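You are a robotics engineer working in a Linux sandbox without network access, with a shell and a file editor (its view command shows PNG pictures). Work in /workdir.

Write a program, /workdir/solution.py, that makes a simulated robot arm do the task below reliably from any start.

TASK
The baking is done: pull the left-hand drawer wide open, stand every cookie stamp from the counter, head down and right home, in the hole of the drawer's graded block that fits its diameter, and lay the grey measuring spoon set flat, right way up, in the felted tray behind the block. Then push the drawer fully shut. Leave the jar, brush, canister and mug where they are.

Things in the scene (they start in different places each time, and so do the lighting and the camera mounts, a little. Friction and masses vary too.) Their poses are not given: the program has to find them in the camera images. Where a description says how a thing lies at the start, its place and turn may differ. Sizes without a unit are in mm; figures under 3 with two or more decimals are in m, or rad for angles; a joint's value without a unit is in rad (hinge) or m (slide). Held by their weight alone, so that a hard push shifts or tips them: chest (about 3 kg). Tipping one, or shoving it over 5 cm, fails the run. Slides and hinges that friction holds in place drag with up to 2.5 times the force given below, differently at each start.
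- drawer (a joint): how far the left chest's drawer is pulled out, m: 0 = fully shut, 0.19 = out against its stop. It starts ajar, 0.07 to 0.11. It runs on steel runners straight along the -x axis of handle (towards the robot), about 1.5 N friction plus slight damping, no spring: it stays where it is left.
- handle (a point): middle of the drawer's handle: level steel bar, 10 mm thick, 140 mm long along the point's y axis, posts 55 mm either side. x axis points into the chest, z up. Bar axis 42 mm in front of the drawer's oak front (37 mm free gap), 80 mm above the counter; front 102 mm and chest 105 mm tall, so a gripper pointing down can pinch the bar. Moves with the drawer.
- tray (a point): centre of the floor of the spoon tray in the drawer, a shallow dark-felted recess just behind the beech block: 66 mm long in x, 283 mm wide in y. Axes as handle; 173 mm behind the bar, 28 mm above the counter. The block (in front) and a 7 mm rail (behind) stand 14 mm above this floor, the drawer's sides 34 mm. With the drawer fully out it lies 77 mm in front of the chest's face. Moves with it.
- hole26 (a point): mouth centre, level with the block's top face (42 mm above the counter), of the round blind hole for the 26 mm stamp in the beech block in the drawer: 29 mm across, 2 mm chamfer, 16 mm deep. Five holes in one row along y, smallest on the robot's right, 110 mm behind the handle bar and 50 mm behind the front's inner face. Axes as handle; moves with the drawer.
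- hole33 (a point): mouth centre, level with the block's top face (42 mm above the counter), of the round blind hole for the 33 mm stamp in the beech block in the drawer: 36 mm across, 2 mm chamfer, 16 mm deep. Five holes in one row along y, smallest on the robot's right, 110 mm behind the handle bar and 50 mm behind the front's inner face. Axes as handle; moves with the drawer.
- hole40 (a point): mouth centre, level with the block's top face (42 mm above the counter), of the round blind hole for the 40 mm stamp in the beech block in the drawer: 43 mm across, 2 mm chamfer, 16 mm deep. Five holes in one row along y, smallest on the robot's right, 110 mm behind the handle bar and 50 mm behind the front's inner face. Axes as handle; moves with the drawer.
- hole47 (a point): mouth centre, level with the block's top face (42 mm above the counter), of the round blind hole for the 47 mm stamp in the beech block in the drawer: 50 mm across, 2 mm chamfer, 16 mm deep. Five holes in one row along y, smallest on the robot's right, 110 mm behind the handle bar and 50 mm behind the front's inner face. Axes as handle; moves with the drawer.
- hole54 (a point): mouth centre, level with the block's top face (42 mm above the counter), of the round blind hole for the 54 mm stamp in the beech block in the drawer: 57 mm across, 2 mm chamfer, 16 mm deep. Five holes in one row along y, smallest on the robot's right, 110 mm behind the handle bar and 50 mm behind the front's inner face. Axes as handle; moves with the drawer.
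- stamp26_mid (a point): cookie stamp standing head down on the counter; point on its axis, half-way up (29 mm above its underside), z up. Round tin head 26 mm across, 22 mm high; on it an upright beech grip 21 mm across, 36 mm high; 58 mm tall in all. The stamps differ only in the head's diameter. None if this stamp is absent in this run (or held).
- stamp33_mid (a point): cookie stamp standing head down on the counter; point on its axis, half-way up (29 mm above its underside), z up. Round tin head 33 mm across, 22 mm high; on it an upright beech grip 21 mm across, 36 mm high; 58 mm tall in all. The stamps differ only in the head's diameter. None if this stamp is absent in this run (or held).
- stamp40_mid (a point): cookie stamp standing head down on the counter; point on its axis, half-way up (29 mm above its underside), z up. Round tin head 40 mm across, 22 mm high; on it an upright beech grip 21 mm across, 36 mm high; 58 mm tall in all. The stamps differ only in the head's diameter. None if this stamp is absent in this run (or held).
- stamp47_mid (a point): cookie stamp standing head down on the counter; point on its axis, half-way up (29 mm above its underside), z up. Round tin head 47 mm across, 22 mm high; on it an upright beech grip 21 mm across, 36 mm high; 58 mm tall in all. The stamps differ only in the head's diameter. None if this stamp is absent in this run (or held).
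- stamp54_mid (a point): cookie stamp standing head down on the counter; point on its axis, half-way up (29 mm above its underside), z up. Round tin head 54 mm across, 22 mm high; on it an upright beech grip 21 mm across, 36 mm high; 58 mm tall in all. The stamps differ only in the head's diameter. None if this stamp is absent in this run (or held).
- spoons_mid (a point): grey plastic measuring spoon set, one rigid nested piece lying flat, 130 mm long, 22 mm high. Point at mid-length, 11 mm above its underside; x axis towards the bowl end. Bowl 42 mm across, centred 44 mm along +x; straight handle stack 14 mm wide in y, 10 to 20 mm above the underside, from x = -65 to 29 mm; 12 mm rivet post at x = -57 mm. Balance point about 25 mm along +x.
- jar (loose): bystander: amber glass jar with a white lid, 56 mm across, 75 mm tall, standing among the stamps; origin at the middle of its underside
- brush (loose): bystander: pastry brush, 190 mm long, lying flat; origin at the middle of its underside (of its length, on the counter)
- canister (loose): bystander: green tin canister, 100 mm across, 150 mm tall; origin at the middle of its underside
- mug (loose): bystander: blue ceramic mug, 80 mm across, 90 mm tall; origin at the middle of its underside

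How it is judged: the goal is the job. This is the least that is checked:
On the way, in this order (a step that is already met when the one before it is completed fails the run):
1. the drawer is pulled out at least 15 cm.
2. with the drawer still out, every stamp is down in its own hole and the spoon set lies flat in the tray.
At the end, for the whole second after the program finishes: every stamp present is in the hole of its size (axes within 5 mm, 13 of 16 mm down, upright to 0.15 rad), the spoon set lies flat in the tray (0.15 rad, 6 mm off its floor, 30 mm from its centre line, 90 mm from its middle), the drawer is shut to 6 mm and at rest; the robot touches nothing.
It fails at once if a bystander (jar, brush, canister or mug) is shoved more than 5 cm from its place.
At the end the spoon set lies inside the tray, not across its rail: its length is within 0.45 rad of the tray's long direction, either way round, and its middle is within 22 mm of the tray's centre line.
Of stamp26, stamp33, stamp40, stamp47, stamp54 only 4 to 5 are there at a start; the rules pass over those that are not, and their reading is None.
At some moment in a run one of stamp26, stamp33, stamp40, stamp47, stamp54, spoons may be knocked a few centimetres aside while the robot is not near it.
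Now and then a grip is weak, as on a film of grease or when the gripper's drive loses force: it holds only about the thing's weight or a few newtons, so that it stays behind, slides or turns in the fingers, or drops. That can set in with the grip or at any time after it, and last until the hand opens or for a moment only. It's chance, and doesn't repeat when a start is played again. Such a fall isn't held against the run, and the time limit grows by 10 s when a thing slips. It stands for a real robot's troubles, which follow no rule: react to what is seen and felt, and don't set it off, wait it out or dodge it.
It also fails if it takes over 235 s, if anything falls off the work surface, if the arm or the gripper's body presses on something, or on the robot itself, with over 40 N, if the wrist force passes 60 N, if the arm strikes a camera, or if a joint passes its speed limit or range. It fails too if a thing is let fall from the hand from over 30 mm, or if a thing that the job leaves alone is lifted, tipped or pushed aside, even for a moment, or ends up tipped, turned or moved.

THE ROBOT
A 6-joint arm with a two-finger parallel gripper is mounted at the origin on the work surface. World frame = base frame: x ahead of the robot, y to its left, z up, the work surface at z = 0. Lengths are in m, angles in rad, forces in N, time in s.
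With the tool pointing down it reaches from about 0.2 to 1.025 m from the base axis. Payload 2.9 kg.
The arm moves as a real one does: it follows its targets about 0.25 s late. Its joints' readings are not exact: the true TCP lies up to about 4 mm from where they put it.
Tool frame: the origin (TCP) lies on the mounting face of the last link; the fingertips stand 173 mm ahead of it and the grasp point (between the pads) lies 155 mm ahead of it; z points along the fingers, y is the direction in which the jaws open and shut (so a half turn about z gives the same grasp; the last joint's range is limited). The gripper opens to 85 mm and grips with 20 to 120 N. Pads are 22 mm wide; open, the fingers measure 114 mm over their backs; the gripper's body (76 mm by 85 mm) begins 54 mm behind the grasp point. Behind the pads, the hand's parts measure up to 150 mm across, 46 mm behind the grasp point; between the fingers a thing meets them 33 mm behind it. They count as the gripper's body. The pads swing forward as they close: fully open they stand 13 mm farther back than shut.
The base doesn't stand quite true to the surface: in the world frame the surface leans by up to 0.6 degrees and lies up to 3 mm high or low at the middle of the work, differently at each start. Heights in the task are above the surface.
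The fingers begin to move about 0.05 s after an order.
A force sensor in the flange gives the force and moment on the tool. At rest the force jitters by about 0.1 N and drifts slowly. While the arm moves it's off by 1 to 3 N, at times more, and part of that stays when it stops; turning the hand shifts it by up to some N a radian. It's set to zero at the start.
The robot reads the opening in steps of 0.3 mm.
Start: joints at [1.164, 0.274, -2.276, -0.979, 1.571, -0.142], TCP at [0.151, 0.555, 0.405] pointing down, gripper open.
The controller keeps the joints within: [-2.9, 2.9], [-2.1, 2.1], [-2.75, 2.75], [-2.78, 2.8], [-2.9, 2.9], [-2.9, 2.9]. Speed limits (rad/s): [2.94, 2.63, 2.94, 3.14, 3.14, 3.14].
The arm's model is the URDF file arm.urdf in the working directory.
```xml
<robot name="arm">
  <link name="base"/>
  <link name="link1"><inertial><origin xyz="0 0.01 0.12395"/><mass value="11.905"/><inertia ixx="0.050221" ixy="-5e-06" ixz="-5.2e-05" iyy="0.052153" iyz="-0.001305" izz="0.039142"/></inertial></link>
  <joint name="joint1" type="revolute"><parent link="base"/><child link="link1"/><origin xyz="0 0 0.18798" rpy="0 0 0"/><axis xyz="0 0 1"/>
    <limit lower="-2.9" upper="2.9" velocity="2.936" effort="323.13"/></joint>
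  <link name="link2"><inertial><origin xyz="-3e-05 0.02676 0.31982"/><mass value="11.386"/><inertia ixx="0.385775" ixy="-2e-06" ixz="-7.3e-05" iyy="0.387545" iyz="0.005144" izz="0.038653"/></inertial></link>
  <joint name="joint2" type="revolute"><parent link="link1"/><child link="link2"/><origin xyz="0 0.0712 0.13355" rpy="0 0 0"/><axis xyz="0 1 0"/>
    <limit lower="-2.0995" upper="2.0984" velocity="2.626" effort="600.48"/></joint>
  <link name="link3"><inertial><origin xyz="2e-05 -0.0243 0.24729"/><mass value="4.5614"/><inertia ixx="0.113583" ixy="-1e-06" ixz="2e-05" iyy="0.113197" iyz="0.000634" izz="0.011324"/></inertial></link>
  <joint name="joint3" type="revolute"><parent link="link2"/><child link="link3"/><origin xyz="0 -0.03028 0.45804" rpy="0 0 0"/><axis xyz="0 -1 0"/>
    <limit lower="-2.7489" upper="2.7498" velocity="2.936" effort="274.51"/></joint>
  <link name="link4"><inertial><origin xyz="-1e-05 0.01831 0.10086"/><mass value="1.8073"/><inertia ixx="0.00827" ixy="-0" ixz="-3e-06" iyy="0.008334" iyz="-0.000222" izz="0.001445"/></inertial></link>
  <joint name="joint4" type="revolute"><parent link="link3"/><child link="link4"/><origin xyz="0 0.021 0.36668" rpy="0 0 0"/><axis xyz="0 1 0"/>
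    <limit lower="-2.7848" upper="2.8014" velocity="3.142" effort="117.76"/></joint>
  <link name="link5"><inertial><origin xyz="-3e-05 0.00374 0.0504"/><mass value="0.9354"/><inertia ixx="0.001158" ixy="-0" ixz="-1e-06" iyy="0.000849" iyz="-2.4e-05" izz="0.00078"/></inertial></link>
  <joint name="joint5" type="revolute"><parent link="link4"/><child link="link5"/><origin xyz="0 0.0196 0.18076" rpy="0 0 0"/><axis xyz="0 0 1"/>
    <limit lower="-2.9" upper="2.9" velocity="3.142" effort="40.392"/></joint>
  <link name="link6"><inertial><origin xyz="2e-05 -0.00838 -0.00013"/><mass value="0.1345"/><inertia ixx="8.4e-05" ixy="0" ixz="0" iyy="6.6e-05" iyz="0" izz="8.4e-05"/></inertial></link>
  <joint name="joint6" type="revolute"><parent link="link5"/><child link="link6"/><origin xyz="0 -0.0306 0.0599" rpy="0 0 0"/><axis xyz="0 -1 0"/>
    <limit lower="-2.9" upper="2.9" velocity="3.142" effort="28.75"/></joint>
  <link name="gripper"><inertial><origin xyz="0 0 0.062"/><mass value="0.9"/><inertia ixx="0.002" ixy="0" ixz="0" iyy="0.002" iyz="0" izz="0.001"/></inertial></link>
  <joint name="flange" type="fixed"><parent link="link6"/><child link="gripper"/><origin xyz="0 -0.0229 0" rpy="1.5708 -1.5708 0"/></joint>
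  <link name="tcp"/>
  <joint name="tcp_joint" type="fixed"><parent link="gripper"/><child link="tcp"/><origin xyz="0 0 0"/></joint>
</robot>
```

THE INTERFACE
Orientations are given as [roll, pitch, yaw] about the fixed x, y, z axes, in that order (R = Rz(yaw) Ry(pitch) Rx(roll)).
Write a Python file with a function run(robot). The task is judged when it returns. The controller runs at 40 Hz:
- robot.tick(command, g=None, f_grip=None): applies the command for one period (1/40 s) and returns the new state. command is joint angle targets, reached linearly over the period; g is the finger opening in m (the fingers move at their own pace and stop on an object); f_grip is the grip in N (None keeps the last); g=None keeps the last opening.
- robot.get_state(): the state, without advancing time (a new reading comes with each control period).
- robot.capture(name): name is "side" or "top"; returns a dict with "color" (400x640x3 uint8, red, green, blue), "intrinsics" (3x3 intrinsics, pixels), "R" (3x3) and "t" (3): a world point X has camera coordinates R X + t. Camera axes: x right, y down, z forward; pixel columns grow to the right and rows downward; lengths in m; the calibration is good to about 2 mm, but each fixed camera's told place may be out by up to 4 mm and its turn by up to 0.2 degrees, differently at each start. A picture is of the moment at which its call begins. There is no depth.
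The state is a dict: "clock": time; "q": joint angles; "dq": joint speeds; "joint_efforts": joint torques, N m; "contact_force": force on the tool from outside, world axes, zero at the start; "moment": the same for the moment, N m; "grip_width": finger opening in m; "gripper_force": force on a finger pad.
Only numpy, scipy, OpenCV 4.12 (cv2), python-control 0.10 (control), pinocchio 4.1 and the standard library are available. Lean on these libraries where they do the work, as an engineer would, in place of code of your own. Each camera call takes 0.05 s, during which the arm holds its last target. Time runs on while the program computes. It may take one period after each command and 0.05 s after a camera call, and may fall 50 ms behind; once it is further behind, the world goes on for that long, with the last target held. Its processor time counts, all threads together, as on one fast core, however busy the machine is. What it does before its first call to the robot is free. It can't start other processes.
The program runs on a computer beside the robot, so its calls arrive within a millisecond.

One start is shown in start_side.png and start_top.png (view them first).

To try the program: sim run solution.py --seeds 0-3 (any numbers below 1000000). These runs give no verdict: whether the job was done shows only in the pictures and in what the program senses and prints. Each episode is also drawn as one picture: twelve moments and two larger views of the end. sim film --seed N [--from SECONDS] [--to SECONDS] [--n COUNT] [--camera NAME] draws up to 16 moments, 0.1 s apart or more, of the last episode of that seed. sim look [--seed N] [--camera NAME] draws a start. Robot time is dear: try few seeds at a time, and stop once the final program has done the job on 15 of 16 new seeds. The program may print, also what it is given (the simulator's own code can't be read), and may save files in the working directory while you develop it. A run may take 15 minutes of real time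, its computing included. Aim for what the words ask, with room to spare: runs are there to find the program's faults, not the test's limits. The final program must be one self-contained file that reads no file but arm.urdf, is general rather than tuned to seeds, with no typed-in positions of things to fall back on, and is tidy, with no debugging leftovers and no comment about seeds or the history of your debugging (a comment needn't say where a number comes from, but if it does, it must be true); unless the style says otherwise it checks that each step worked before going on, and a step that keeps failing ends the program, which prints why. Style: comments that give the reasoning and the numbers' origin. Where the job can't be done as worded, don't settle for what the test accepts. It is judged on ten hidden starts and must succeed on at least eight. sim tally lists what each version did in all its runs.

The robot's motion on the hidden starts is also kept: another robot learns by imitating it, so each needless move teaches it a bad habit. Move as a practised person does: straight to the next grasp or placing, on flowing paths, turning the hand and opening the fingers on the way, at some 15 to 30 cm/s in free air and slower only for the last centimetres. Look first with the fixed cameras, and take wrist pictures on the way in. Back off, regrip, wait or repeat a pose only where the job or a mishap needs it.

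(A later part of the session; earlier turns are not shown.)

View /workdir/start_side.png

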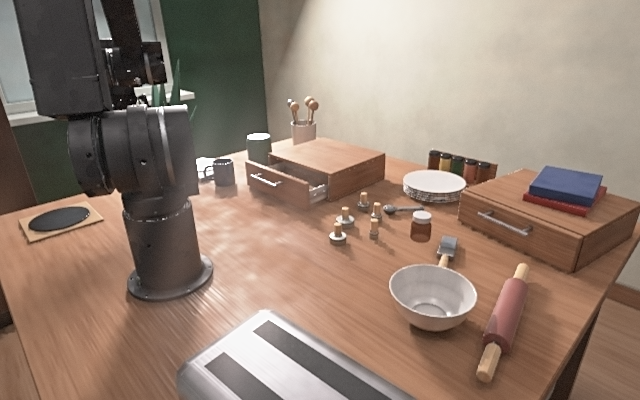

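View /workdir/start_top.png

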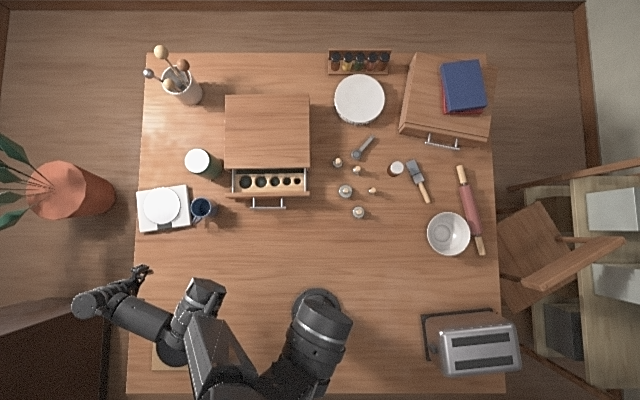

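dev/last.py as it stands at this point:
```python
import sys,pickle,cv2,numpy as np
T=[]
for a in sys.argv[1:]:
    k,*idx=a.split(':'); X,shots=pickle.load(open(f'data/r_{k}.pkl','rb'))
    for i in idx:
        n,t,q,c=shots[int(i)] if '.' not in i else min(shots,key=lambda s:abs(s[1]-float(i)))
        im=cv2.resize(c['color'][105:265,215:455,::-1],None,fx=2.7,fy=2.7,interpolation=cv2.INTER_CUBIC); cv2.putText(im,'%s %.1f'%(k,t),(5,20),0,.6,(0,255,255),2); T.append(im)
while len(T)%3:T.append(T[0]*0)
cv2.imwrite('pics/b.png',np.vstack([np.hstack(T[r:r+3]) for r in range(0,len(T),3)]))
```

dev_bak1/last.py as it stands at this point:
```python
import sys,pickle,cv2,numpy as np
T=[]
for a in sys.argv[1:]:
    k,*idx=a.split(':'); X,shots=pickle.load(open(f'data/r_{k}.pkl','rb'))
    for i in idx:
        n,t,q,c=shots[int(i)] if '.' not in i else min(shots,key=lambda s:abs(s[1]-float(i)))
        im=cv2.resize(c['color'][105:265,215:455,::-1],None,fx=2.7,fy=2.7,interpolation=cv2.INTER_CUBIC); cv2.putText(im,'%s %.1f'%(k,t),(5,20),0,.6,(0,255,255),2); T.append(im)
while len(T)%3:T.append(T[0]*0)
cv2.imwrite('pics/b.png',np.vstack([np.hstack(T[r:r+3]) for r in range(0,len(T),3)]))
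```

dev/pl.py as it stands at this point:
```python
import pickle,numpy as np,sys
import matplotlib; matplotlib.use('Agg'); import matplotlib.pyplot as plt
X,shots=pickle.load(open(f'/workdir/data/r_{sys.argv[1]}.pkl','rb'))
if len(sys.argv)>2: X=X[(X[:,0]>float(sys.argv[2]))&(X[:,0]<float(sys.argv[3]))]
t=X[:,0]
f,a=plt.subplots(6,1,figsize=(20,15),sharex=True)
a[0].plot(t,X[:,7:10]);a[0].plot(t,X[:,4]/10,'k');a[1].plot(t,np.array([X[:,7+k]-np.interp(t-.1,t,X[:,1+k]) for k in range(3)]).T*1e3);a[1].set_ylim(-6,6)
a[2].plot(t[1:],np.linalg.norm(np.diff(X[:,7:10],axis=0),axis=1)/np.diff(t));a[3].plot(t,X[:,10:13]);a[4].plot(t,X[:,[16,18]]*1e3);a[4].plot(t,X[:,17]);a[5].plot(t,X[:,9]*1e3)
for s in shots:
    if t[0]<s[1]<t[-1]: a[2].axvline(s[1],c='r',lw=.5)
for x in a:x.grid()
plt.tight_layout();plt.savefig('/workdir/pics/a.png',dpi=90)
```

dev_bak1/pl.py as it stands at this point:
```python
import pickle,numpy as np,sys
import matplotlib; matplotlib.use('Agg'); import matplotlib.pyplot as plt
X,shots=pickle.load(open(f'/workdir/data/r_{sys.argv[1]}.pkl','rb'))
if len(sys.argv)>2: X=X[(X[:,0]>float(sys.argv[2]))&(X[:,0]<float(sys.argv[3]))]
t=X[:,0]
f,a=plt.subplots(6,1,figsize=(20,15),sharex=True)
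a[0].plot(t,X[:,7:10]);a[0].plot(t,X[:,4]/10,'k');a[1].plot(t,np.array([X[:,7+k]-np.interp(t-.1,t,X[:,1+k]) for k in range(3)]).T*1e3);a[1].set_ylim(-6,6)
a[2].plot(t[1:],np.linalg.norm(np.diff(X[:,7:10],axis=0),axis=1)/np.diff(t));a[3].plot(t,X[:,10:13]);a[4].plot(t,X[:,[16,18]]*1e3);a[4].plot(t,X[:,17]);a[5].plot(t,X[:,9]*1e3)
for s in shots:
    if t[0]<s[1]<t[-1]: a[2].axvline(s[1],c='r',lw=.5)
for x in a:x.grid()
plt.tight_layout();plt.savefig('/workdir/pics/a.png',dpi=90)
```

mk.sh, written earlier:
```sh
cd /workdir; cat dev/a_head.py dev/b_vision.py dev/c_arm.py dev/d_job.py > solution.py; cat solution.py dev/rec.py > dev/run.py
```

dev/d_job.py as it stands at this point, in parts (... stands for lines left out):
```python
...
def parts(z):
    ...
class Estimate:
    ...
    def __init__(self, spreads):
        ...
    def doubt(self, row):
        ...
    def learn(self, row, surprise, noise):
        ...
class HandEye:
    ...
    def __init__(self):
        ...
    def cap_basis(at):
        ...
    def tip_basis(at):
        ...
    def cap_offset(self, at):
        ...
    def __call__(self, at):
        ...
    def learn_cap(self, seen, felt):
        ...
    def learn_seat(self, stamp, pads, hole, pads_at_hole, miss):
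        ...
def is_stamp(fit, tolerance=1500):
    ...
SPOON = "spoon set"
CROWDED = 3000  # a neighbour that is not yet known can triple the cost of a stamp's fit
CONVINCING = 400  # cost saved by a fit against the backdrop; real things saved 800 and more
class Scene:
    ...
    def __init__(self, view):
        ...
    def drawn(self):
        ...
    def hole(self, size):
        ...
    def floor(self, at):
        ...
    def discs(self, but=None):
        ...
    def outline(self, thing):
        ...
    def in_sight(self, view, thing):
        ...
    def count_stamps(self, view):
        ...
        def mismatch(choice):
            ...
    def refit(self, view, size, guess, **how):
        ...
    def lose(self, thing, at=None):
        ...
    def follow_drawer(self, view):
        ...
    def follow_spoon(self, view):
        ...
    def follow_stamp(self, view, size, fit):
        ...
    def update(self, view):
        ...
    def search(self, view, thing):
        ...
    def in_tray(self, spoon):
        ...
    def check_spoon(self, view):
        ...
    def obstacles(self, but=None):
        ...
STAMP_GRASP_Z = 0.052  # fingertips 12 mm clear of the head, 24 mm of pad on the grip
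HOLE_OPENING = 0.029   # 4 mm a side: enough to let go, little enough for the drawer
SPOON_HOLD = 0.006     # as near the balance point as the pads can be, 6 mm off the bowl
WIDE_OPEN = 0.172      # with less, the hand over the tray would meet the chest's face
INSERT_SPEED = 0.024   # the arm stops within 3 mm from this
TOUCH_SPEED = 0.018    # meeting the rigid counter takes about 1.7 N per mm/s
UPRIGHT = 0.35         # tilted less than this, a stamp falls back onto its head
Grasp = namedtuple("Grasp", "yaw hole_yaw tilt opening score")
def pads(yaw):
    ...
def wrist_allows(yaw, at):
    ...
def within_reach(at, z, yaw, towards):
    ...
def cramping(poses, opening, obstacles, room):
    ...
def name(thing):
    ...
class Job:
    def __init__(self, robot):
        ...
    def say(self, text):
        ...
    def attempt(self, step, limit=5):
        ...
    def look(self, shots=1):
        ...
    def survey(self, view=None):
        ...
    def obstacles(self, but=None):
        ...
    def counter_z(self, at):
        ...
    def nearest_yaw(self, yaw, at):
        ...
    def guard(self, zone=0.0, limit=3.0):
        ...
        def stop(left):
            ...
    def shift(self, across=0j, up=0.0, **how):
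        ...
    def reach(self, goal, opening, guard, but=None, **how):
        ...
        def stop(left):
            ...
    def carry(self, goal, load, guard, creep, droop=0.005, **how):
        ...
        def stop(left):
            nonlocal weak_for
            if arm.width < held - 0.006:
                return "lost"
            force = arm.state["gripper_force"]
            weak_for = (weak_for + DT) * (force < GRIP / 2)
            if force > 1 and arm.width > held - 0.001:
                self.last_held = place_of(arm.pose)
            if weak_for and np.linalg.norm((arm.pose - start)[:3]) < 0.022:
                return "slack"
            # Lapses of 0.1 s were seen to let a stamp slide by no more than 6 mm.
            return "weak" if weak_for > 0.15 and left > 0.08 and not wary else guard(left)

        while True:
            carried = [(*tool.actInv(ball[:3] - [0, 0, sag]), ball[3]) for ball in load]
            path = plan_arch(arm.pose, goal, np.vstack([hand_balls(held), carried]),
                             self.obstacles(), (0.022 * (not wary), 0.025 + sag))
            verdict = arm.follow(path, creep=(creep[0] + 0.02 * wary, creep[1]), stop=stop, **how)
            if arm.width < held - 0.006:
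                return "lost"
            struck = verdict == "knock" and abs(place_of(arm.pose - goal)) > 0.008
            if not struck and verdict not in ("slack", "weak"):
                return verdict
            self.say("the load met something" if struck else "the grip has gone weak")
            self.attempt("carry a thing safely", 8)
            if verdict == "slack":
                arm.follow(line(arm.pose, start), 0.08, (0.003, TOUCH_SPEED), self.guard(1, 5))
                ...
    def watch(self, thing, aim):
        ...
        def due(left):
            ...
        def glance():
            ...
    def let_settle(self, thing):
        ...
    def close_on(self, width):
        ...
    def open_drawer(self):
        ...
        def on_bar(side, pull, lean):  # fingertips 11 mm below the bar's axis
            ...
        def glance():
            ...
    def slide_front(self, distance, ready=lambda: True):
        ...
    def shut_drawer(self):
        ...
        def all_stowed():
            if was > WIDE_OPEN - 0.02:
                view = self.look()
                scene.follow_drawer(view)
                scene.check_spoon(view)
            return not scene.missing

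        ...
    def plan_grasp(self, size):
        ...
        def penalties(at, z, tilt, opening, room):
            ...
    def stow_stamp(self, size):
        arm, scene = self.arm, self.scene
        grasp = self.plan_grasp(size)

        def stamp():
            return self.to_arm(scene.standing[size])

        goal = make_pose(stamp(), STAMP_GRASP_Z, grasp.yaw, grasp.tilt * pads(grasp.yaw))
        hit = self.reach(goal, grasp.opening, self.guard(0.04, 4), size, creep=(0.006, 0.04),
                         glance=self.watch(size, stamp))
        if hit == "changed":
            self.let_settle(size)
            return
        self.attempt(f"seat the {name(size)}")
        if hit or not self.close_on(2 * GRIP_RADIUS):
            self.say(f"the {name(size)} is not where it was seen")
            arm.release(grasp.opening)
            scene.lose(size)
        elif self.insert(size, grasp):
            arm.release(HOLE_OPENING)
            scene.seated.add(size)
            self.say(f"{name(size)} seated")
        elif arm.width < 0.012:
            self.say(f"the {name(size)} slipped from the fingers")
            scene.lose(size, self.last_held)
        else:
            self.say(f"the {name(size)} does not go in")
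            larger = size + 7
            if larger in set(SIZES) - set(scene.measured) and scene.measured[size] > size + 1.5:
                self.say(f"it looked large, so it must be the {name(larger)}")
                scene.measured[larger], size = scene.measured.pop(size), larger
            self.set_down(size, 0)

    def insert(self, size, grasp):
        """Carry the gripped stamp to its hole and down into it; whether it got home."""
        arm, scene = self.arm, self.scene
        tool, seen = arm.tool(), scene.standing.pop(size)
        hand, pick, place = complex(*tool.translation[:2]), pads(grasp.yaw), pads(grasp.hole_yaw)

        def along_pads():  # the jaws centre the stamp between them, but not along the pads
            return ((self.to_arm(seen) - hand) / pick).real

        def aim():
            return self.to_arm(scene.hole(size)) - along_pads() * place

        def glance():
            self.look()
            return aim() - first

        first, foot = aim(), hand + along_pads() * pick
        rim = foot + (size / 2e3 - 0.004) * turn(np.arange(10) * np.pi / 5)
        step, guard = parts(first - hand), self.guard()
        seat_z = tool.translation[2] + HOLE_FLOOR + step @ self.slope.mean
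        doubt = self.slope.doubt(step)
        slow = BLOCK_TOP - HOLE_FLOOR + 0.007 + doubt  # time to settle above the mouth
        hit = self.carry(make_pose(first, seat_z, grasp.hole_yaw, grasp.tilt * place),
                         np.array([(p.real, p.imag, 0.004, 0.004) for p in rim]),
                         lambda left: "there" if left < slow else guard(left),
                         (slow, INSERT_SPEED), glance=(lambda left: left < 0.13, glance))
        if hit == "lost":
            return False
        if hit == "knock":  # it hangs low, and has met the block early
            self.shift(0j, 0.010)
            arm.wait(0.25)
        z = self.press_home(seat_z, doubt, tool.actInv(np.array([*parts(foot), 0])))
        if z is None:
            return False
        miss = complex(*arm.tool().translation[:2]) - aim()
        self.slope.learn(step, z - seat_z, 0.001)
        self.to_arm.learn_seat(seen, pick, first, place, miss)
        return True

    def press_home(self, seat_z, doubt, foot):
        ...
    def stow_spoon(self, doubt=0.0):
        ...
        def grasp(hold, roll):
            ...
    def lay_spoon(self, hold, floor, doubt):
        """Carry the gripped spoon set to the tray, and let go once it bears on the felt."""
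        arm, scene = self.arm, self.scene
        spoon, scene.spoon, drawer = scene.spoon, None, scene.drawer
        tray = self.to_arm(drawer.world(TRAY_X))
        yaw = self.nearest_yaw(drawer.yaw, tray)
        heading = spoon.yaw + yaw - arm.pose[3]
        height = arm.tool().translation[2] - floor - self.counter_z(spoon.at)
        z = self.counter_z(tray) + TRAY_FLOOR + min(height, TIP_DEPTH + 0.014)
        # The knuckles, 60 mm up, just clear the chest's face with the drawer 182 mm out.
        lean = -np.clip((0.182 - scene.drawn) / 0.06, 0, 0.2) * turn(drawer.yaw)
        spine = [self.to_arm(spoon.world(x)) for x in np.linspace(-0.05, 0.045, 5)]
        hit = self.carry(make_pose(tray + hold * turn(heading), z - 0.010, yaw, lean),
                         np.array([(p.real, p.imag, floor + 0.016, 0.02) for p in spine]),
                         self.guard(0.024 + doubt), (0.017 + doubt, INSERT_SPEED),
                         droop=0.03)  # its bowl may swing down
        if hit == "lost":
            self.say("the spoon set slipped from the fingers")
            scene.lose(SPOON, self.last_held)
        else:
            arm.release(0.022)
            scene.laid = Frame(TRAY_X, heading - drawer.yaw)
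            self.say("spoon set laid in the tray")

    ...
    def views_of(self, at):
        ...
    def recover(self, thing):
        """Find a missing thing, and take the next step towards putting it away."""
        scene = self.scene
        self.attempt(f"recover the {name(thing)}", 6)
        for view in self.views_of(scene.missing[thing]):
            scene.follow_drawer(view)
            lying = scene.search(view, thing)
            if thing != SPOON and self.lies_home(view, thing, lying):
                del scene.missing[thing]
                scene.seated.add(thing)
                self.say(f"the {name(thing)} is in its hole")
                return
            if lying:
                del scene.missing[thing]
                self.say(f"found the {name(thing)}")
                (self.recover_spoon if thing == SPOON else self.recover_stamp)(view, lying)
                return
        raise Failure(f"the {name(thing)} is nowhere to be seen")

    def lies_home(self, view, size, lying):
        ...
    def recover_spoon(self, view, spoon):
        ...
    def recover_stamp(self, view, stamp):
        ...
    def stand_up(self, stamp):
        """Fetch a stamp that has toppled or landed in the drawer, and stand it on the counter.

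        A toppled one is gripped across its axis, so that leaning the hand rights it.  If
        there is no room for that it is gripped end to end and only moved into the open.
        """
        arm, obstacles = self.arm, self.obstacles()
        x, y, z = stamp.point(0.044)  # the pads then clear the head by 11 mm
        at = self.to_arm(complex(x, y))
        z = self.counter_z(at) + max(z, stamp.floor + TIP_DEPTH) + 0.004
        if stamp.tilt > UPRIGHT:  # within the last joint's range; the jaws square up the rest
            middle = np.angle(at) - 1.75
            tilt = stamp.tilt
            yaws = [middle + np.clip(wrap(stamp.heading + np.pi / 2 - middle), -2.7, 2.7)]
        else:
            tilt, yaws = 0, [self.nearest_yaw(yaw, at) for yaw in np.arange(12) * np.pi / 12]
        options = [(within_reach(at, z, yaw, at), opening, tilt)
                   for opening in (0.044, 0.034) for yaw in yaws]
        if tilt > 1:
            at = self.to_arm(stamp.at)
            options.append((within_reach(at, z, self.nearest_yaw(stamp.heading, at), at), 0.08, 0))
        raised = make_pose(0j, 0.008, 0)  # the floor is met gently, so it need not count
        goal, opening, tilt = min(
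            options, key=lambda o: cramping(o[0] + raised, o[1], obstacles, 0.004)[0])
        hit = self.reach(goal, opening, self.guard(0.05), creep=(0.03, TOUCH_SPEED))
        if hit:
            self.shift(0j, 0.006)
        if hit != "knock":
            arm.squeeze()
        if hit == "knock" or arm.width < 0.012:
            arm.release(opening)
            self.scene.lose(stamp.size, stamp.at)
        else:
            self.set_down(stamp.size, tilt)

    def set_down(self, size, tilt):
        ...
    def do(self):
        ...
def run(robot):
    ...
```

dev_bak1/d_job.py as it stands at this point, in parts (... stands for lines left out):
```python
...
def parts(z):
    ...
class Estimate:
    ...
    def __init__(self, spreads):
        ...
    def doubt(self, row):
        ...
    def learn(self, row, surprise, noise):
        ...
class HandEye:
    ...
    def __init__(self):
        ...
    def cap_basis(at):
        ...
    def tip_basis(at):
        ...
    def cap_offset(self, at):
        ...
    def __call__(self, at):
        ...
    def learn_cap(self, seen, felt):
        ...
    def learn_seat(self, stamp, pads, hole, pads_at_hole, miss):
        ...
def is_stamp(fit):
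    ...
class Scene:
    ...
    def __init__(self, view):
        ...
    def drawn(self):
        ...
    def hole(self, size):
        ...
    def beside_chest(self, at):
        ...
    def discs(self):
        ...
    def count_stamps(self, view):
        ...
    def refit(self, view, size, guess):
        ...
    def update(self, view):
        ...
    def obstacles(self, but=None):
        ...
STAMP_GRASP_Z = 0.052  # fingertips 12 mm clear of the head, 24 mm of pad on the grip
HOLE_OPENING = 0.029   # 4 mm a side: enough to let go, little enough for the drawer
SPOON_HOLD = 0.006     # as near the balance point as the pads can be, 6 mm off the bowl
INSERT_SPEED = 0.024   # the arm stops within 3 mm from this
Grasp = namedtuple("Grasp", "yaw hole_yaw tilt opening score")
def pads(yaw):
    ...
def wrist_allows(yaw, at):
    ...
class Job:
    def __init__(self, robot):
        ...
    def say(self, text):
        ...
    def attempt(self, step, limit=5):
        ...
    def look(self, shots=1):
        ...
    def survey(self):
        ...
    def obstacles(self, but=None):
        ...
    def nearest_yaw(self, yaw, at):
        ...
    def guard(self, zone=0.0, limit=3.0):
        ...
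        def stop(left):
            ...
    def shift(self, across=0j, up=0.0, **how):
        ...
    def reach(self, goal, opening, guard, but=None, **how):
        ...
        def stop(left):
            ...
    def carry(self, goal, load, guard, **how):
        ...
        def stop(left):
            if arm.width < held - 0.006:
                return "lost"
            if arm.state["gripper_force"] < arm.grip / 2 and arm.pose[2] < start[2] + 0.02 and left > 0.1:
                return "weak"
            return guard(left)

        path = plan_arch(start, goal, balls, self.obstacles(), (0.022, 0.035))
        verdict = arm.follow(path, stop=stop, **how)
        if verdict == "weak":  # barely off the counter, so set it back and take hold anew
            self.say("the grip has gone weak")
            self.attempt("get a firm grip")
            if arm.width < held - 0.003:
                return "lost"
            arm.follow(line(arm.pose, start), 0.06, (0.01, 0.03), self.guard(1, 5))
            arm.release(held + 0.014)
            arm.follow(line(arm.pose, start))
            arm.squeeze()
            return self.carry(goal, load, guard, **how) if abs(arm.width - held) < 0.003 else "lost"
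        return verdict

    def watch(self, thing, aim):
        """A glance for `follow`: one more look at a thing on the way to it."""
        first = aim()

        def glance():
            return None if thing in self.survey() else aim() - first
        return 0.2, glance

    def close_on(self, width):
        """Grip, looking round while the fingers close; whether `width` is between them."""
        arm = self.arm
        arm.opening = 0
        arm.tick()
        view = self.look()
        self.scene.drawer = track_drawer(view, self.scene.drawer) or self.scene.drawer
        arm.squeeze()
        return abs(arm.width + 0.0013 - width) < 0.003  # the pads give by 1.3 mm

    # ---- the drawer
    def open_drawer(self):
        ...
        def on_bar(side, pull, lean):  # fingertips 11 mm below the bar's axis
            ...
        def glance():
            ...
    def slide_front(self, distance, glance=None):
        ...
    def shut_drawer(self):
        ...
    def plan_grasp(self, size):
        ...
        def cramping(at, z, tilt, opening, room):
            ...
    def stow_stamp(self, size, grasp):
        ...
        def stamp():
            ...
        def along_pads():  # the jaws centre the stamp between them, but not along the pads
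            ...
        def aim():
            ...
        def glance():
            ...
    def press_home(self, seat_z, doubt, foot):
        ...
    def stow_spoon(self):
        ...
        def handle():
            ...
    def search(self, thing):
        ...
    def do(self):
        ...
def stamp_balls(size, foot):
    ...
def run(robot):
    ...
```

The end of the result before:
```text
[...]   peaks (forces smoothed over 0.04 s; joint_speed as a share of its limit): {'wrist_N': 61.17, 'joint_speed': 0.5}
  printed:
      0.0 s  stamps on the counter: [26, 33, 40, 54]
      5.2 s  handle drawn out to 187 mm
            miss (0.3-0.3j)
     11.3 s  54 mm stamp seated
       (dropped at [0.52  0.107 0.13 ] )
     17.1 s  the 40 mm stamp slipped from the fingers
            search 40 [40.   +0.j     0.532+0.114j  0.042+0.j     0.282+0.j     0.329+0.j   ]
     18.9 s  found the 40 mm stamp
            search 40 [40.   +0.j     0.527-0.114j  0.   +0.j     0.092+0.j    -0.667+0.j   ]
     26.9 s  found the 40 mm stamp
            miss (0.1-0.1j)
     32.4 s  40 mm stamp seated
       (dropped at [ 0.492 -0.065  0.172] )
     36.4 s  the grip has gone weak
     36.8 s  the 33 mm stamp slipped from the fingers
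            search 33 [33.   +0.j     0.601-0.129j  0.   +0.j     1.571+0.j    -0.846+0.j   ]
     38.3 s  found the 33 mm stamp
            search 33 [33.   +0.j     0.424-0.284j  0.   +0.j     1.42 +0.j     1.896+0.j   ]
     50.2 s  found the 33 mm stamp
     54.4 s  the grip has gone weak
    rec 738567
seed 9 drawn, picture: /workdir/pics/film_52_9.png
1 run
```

```bash
cd /workdir && python3 dev/last.py 485261:14.9:27.1:33.5:44.4:51.6:75.4 738567:18.9:38.3:50.2; python3 dev/pl.py 738567 36 55; sim film --seed 9 --from 42 --to 55 --n 16 --camera side
```

View /workdir/pics/b.png

View /workdir/pics/a.png

```text
picture: /workdir/pics/part_0_9.png
```

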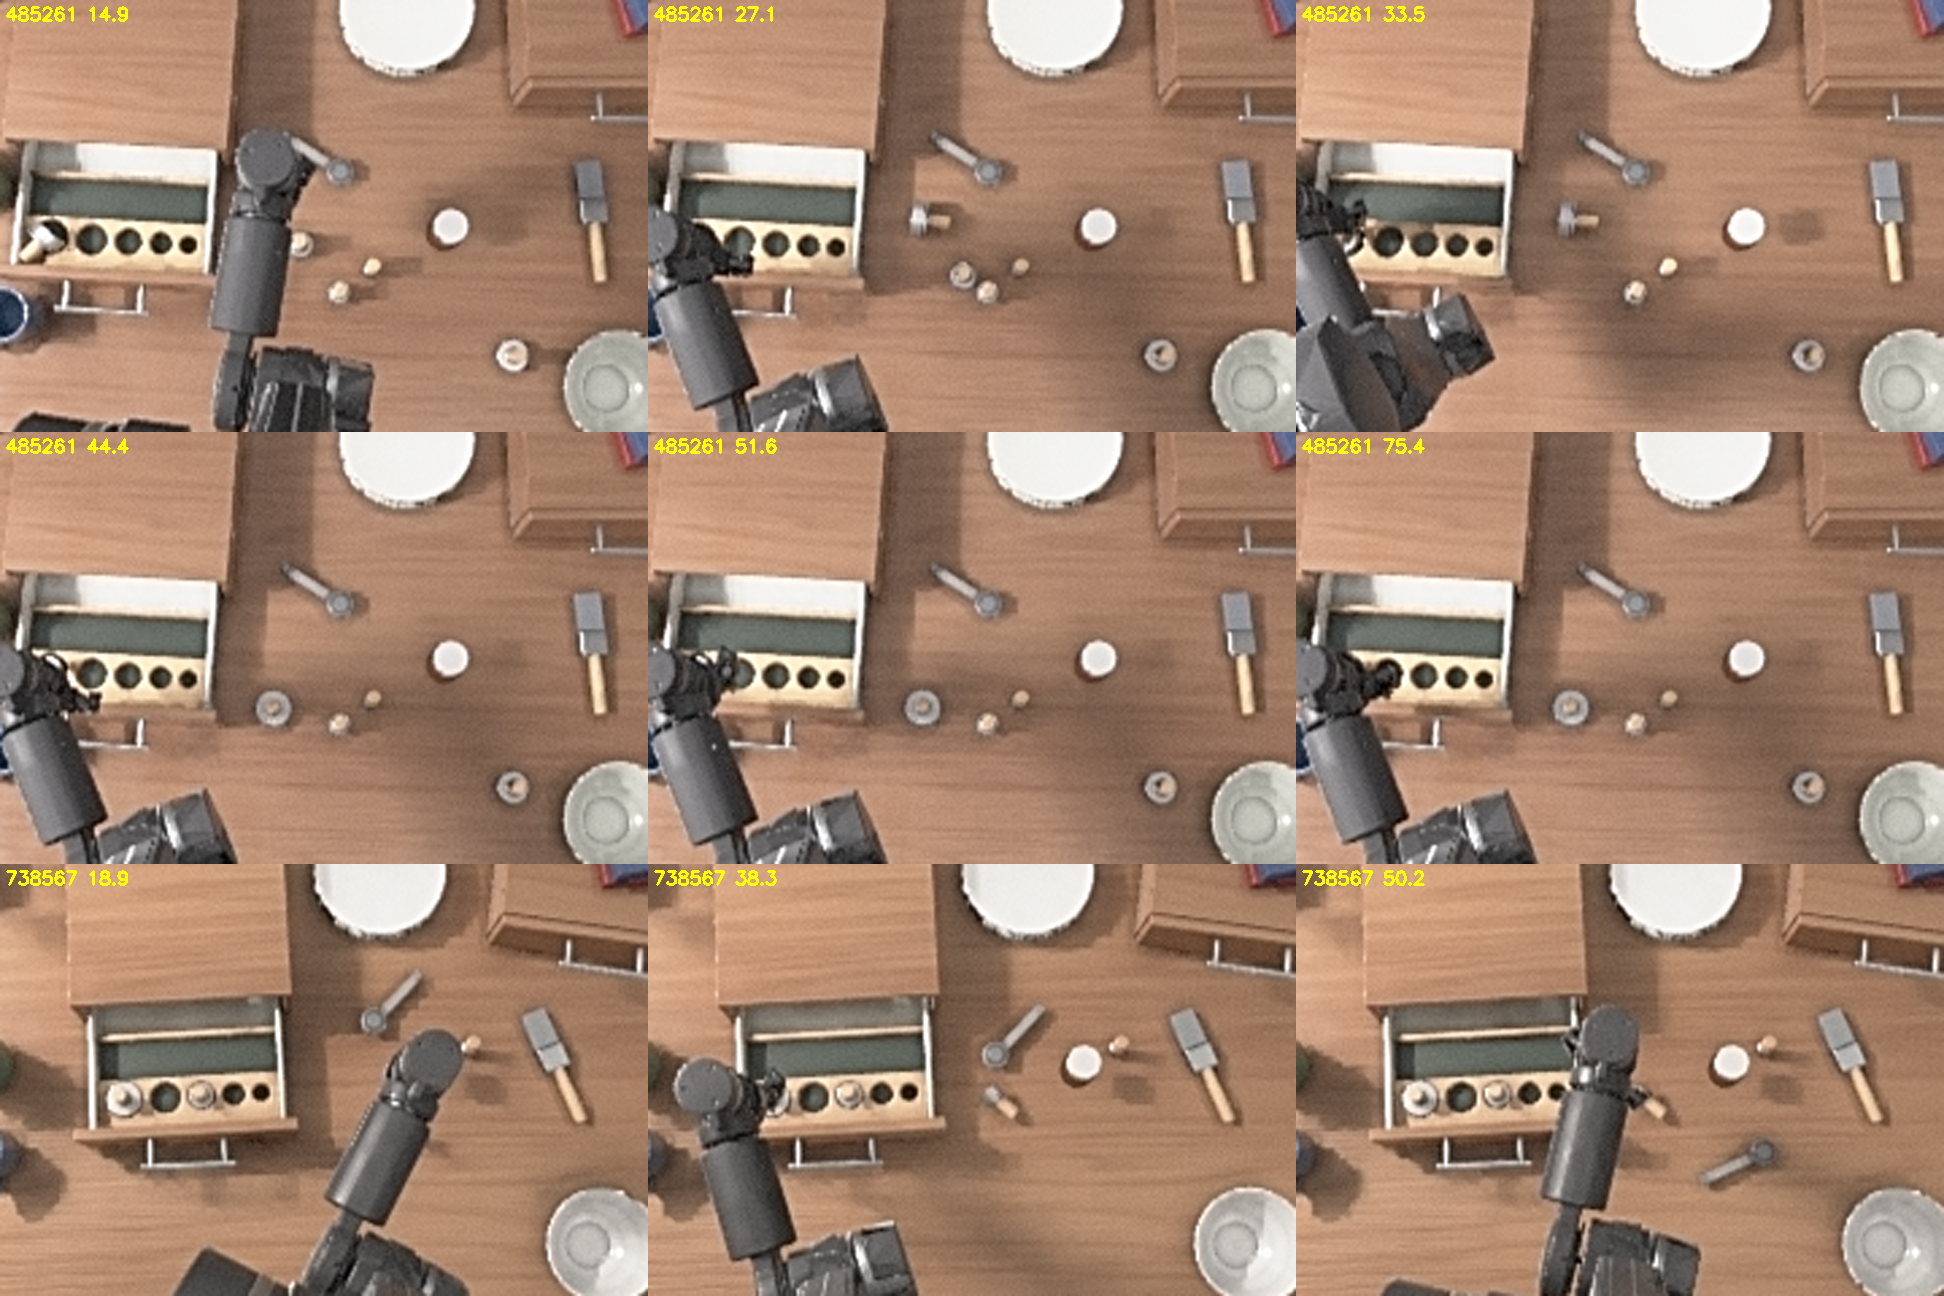

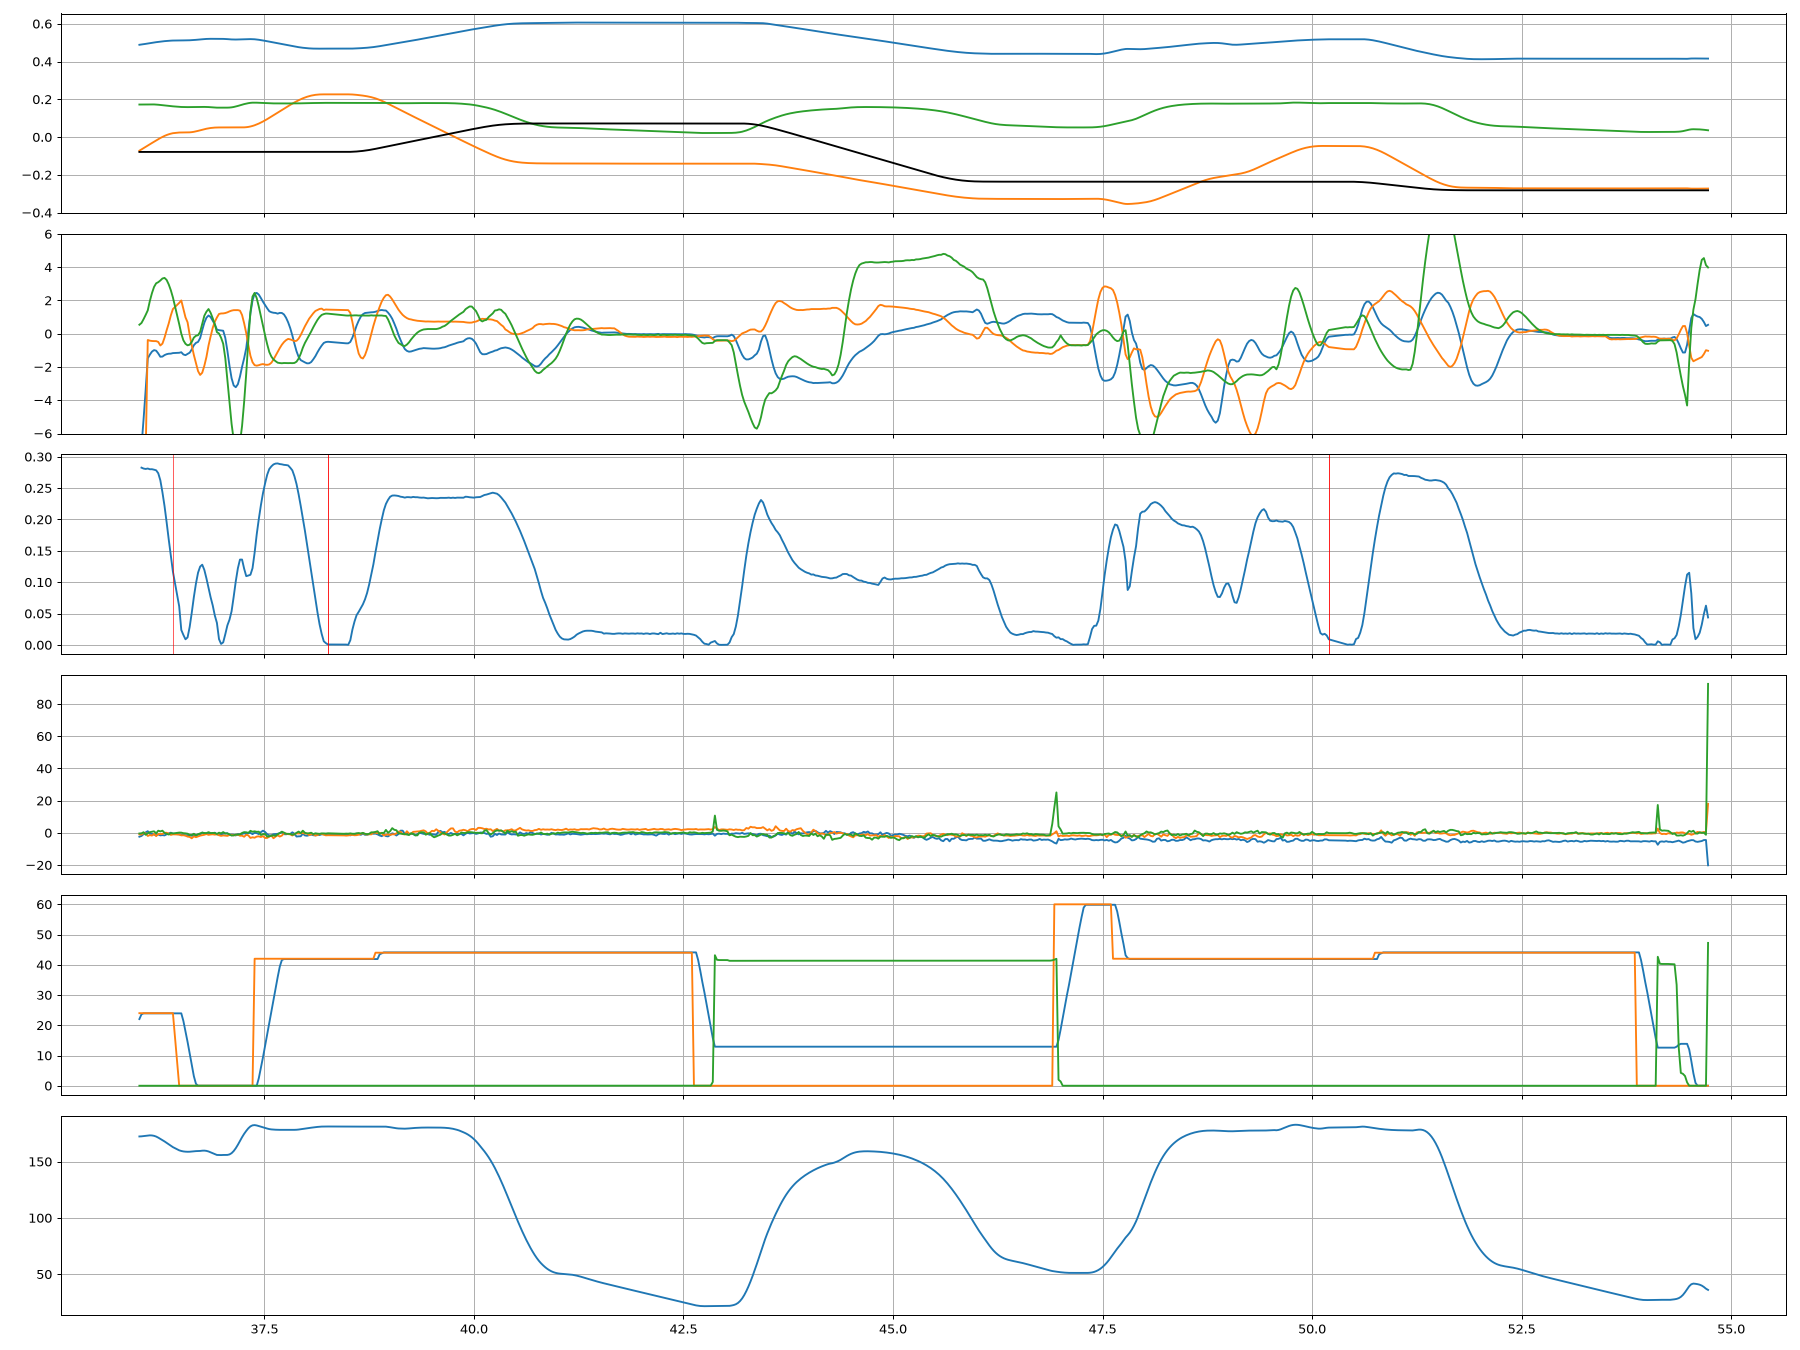

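```bash
cd /workdir && python3 - <<'EOF'
def R(a,b):
    global s
    assert a in s,a
    s=s.replace(a,b)
def B(a,b,new):
    global s
    i=s.index(a); j=s.index(b,i); s=s[:i]+new+s[j:]
p='dev/d_job.py'; s=open(p).read()
B('''                arm.follow(line(arm.pose, start), 0.08''',"    def watch(",'''                if not self.grip_anew(start, held):
                    return "lost"
            else:
                if struck:
                    self.shift(0j, 0.02)
                sag, wary = sag + (0.02 if struck else droop), True

    def grip_anew(self, start, held):
        """Set a barely lifted thing back, if it came along at all, and take hold again."""
        arm, guard = self.arm, self.guard(1, 4)
        arm.wait(0.1)
        arm.follow(line(arm.pose, start), TOUCH_SPEED,
                   stop=lambda left: arm.width < held - 0.002 or guard(left))
        arm.opening = held + 0.018
        arm.wait(0.1 + (arm.opening - arm.width) / 0.15)  # the fingers move at 0.15 m/s
        if arm.follow(line(arm.pose, start), TOUCH_SPEED, stop=self.guard(1, 4)):
            return False
        arm.squeeze()
        return abs(arm.width - held) < 0.003

''')
R('''            scene.follow_drawer(view)
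            lying = scene.search''','''            self.survey(view)  # lest something that was knocked be taken for it
            lying = scene.search''')
R('''        if hit == "knock" or arm.width < 0.012:
            arm.release(opening)''','''        if hit == "knock" or arm.width < 2 * GRIP_RADIUS - 0.004:
            arm.release(opening)''')
# a lost load is reported by insert itself, whatever the fingers hold by then
R('''        elif self.insert(size, grasp):
            arm.release(HOLE_OPENING)''','''            return
        outcome = self.insert(size, grasp)
        if outcome == "home":
            arm.release(HOLE_OPENING)''')
R('''        elif arm.width < 0.012:
            self.say(f"the {name(size)} slipped''','''        elif outcome == "lost":
            self.say(f"the {name(size)} slipped''')
R('''"""Carry the gripped stamp to its hole and down into it; whether it got home."""''','''"""Carry the gripped stamp to its hole and into it: "home", "lost" or "stuck"."""''')
R('''        if hit == "lost":
            return False
        if hit == "knock":''','''        if hit == "lost":
            return "lost"
        if hit == "knock":''')
R('''        if z is None:
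            return False
''','''        if z is None:
            return "lost" if arm.width < 0.012 else "stuck"
''')
R('''place, miss)
        return True''','''place, miss)
        return "home"''')
R('''        arm.squeeze()
        return abs(arm.width - held) < 0.003
''','''        arm.squeeze()
        if abs(arm.width - held) > 0.003:
            arm.release(held + 0.018)
        return arm.opening == 0
''')
R('''            if arm.width < held - 0.006:
                return "lost"
            struck''','''            if arm.width < held - 0.006 and verdict != "slack":
                return "lost"
            struck''')
open(p,'w').write(s)
EOF
cat >> dev/drop.py <<'EOF'
# development only: fake a slack grip on chosen lifts (fingers eased so that it stays behind)
_SLACK=[]
_c2=Job.carry
def _c3(self,goal,load,guard,creep,**how):
    arm=self.arm; z0=arm.pose[2]; go=[_SLACK.pop(0) if _SLACK else 0]; w=arm.width; tick=arm.tick; t=[]
    def tk(*a):
        if go[0] and not t and arm.pose[2]>z0+.001: t.append(arm.clock); arm.opening=w+.003; print('   (slack)')
        if go[0] and t and arm.clock>t[0]+go[0]: arm.opening=0; go[0]=0
        tick(*a)
    arm.tick=tk
    try: return _c2(self,goal,load,guard,creep,**how)
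    finally: del arm.tick
Job.carry=_c3
EOF
sh dev/mk.sh; (cat dev/run.py dev/drop.py; echo "_DROPS=[None,None,.5]; _SLACK=[.25,.08,0,0,0,0,0,0]
_ly=Job.lay_spoon
def _l2(s,*a):
    _SLACK[:]=[.2]; Job.lay_spoon=_ly; _ly(s,*a)
Job.lay_spoon=_l2") > dev/run2.py; sim run dev/run2.py --seeds 9; (cat dev/run.py dev/drop.py; echo "_DROPS=[.93,None,.8,None,None,.55]") > dev/run2.py; sim run dev/run2.py --seeds 7
```

```text
seed 9: ran (53.21 s, 0.31 s of it while the program computed)
  peaks (forces smoothed over 0.04 s; joint_speed as a share of its limit): {'wrist_N': 31.5, 'joint_speed': 0.46}
  printed:
      0.0 s  stamps on the counter: [26, 33, 40, 54]
      5.2 s  handle drawn out to 187 mm
       (slack)
      8.1 s  the grip has gone weak
            miss (0.3-0.2j)
     12.6 s  54 mm stamp seated
       (slack)
     16.0 s  the grip has gone weak
     17.3 s  the load met something
            miss (0.2+0.1j)
     22.2 s  40 mm stamp seated
       (dropped at [ 0.493 -0.065  0.172] )
     26.2 s  the grip has gone weak
     26.6 s  the 33 mm stamp slipped from the fingers
            search 33 [33.   +0.j     0.515-0.065j  0.   +0.j     0.052+0.j     0.557+0.j   ]
     28.1 s  found the 33 mm stamp
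            miss (-0-0.3j)
     33.5 s  33 mm stamp seated
            miss (-0.1+1.4j)
     39.8 s  26 mm stamp seated
     39.8 s  moved: spoon set
       (slack)
     43.2 s  the grip has gone weak
     46.9 s  spoon set laid in the tray
            front touch 183.6 -0.3
     51.9 s  the drawer is shut
    rec 738567
seed 9 drawn, picture: /workdir/pics/film_53_9.png
1 run
seed 7: ran (48.13 s, 1.38 s of it while the program computed)
  peaks (forces smoothed over 0.04 s; joint_speed as a share of its limit): {'wrist_N': 16.18, 'joint_speed': 0.52}
  printed:
      0.0 s  stamps on the counter: [26, 33, 40, 47, 54]
      4.5 s  handle drawn out to 187 mm
       (dropped at [0.5   0.318 0.143] )
     11.7 s  the 54 mm stamp slipped from the fingers
            search 54 [5.400e+01+0.j   4.940e-01+0.34j 4.200e-02+0.j   1.402e+00+0.j
     1.314e+00+0.j  ]
     13.7 s  found the 54 mm stamp
            search 54 [5.400e+01+0.j    5.060e-01+0.358j 4.200e-02+0.j    1.466e+00+0.j
     2.741e+00+0.j   ]
     20.6 s  found the 54 mm stamp
            search 54 [5.400e+01+0.j    4.950e-01+0.353j 4.200e-02+0.j    1.571e+00+0.j
     1.525e+00+0.j   ]
     26.5 s  found the 54 mm stamp
            search 54 [5.400e+01+0.j    4.940e-01+0.351j 4.200e-02+0.j    1.571e+00+0.j
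     1.535e+00+0.j   ]
     32.3 s  found the 54 mm stamp
            search 54 [5.400e+01+0.j    4.970e-01+0.352j 4.200e-02+0.j    1.571e+00+0.j
     1.426e+00+0.j   ]
     37.8 s  found the 54 mm stamp
            search 54 [5.400e+01+0.j    5.020e-01+0.348j 4.200e-02+0.j    1.542e+00+0.j
     1.189e+00+0.j   ]
     43.2 s  found the 54 mm stamp
    Stopped: 6 tries were not enough to recover the 54 mm stamp
    rec 485261
seed 7 drawn, picture: /workdir/pics/film_54_7.png
1 run
```

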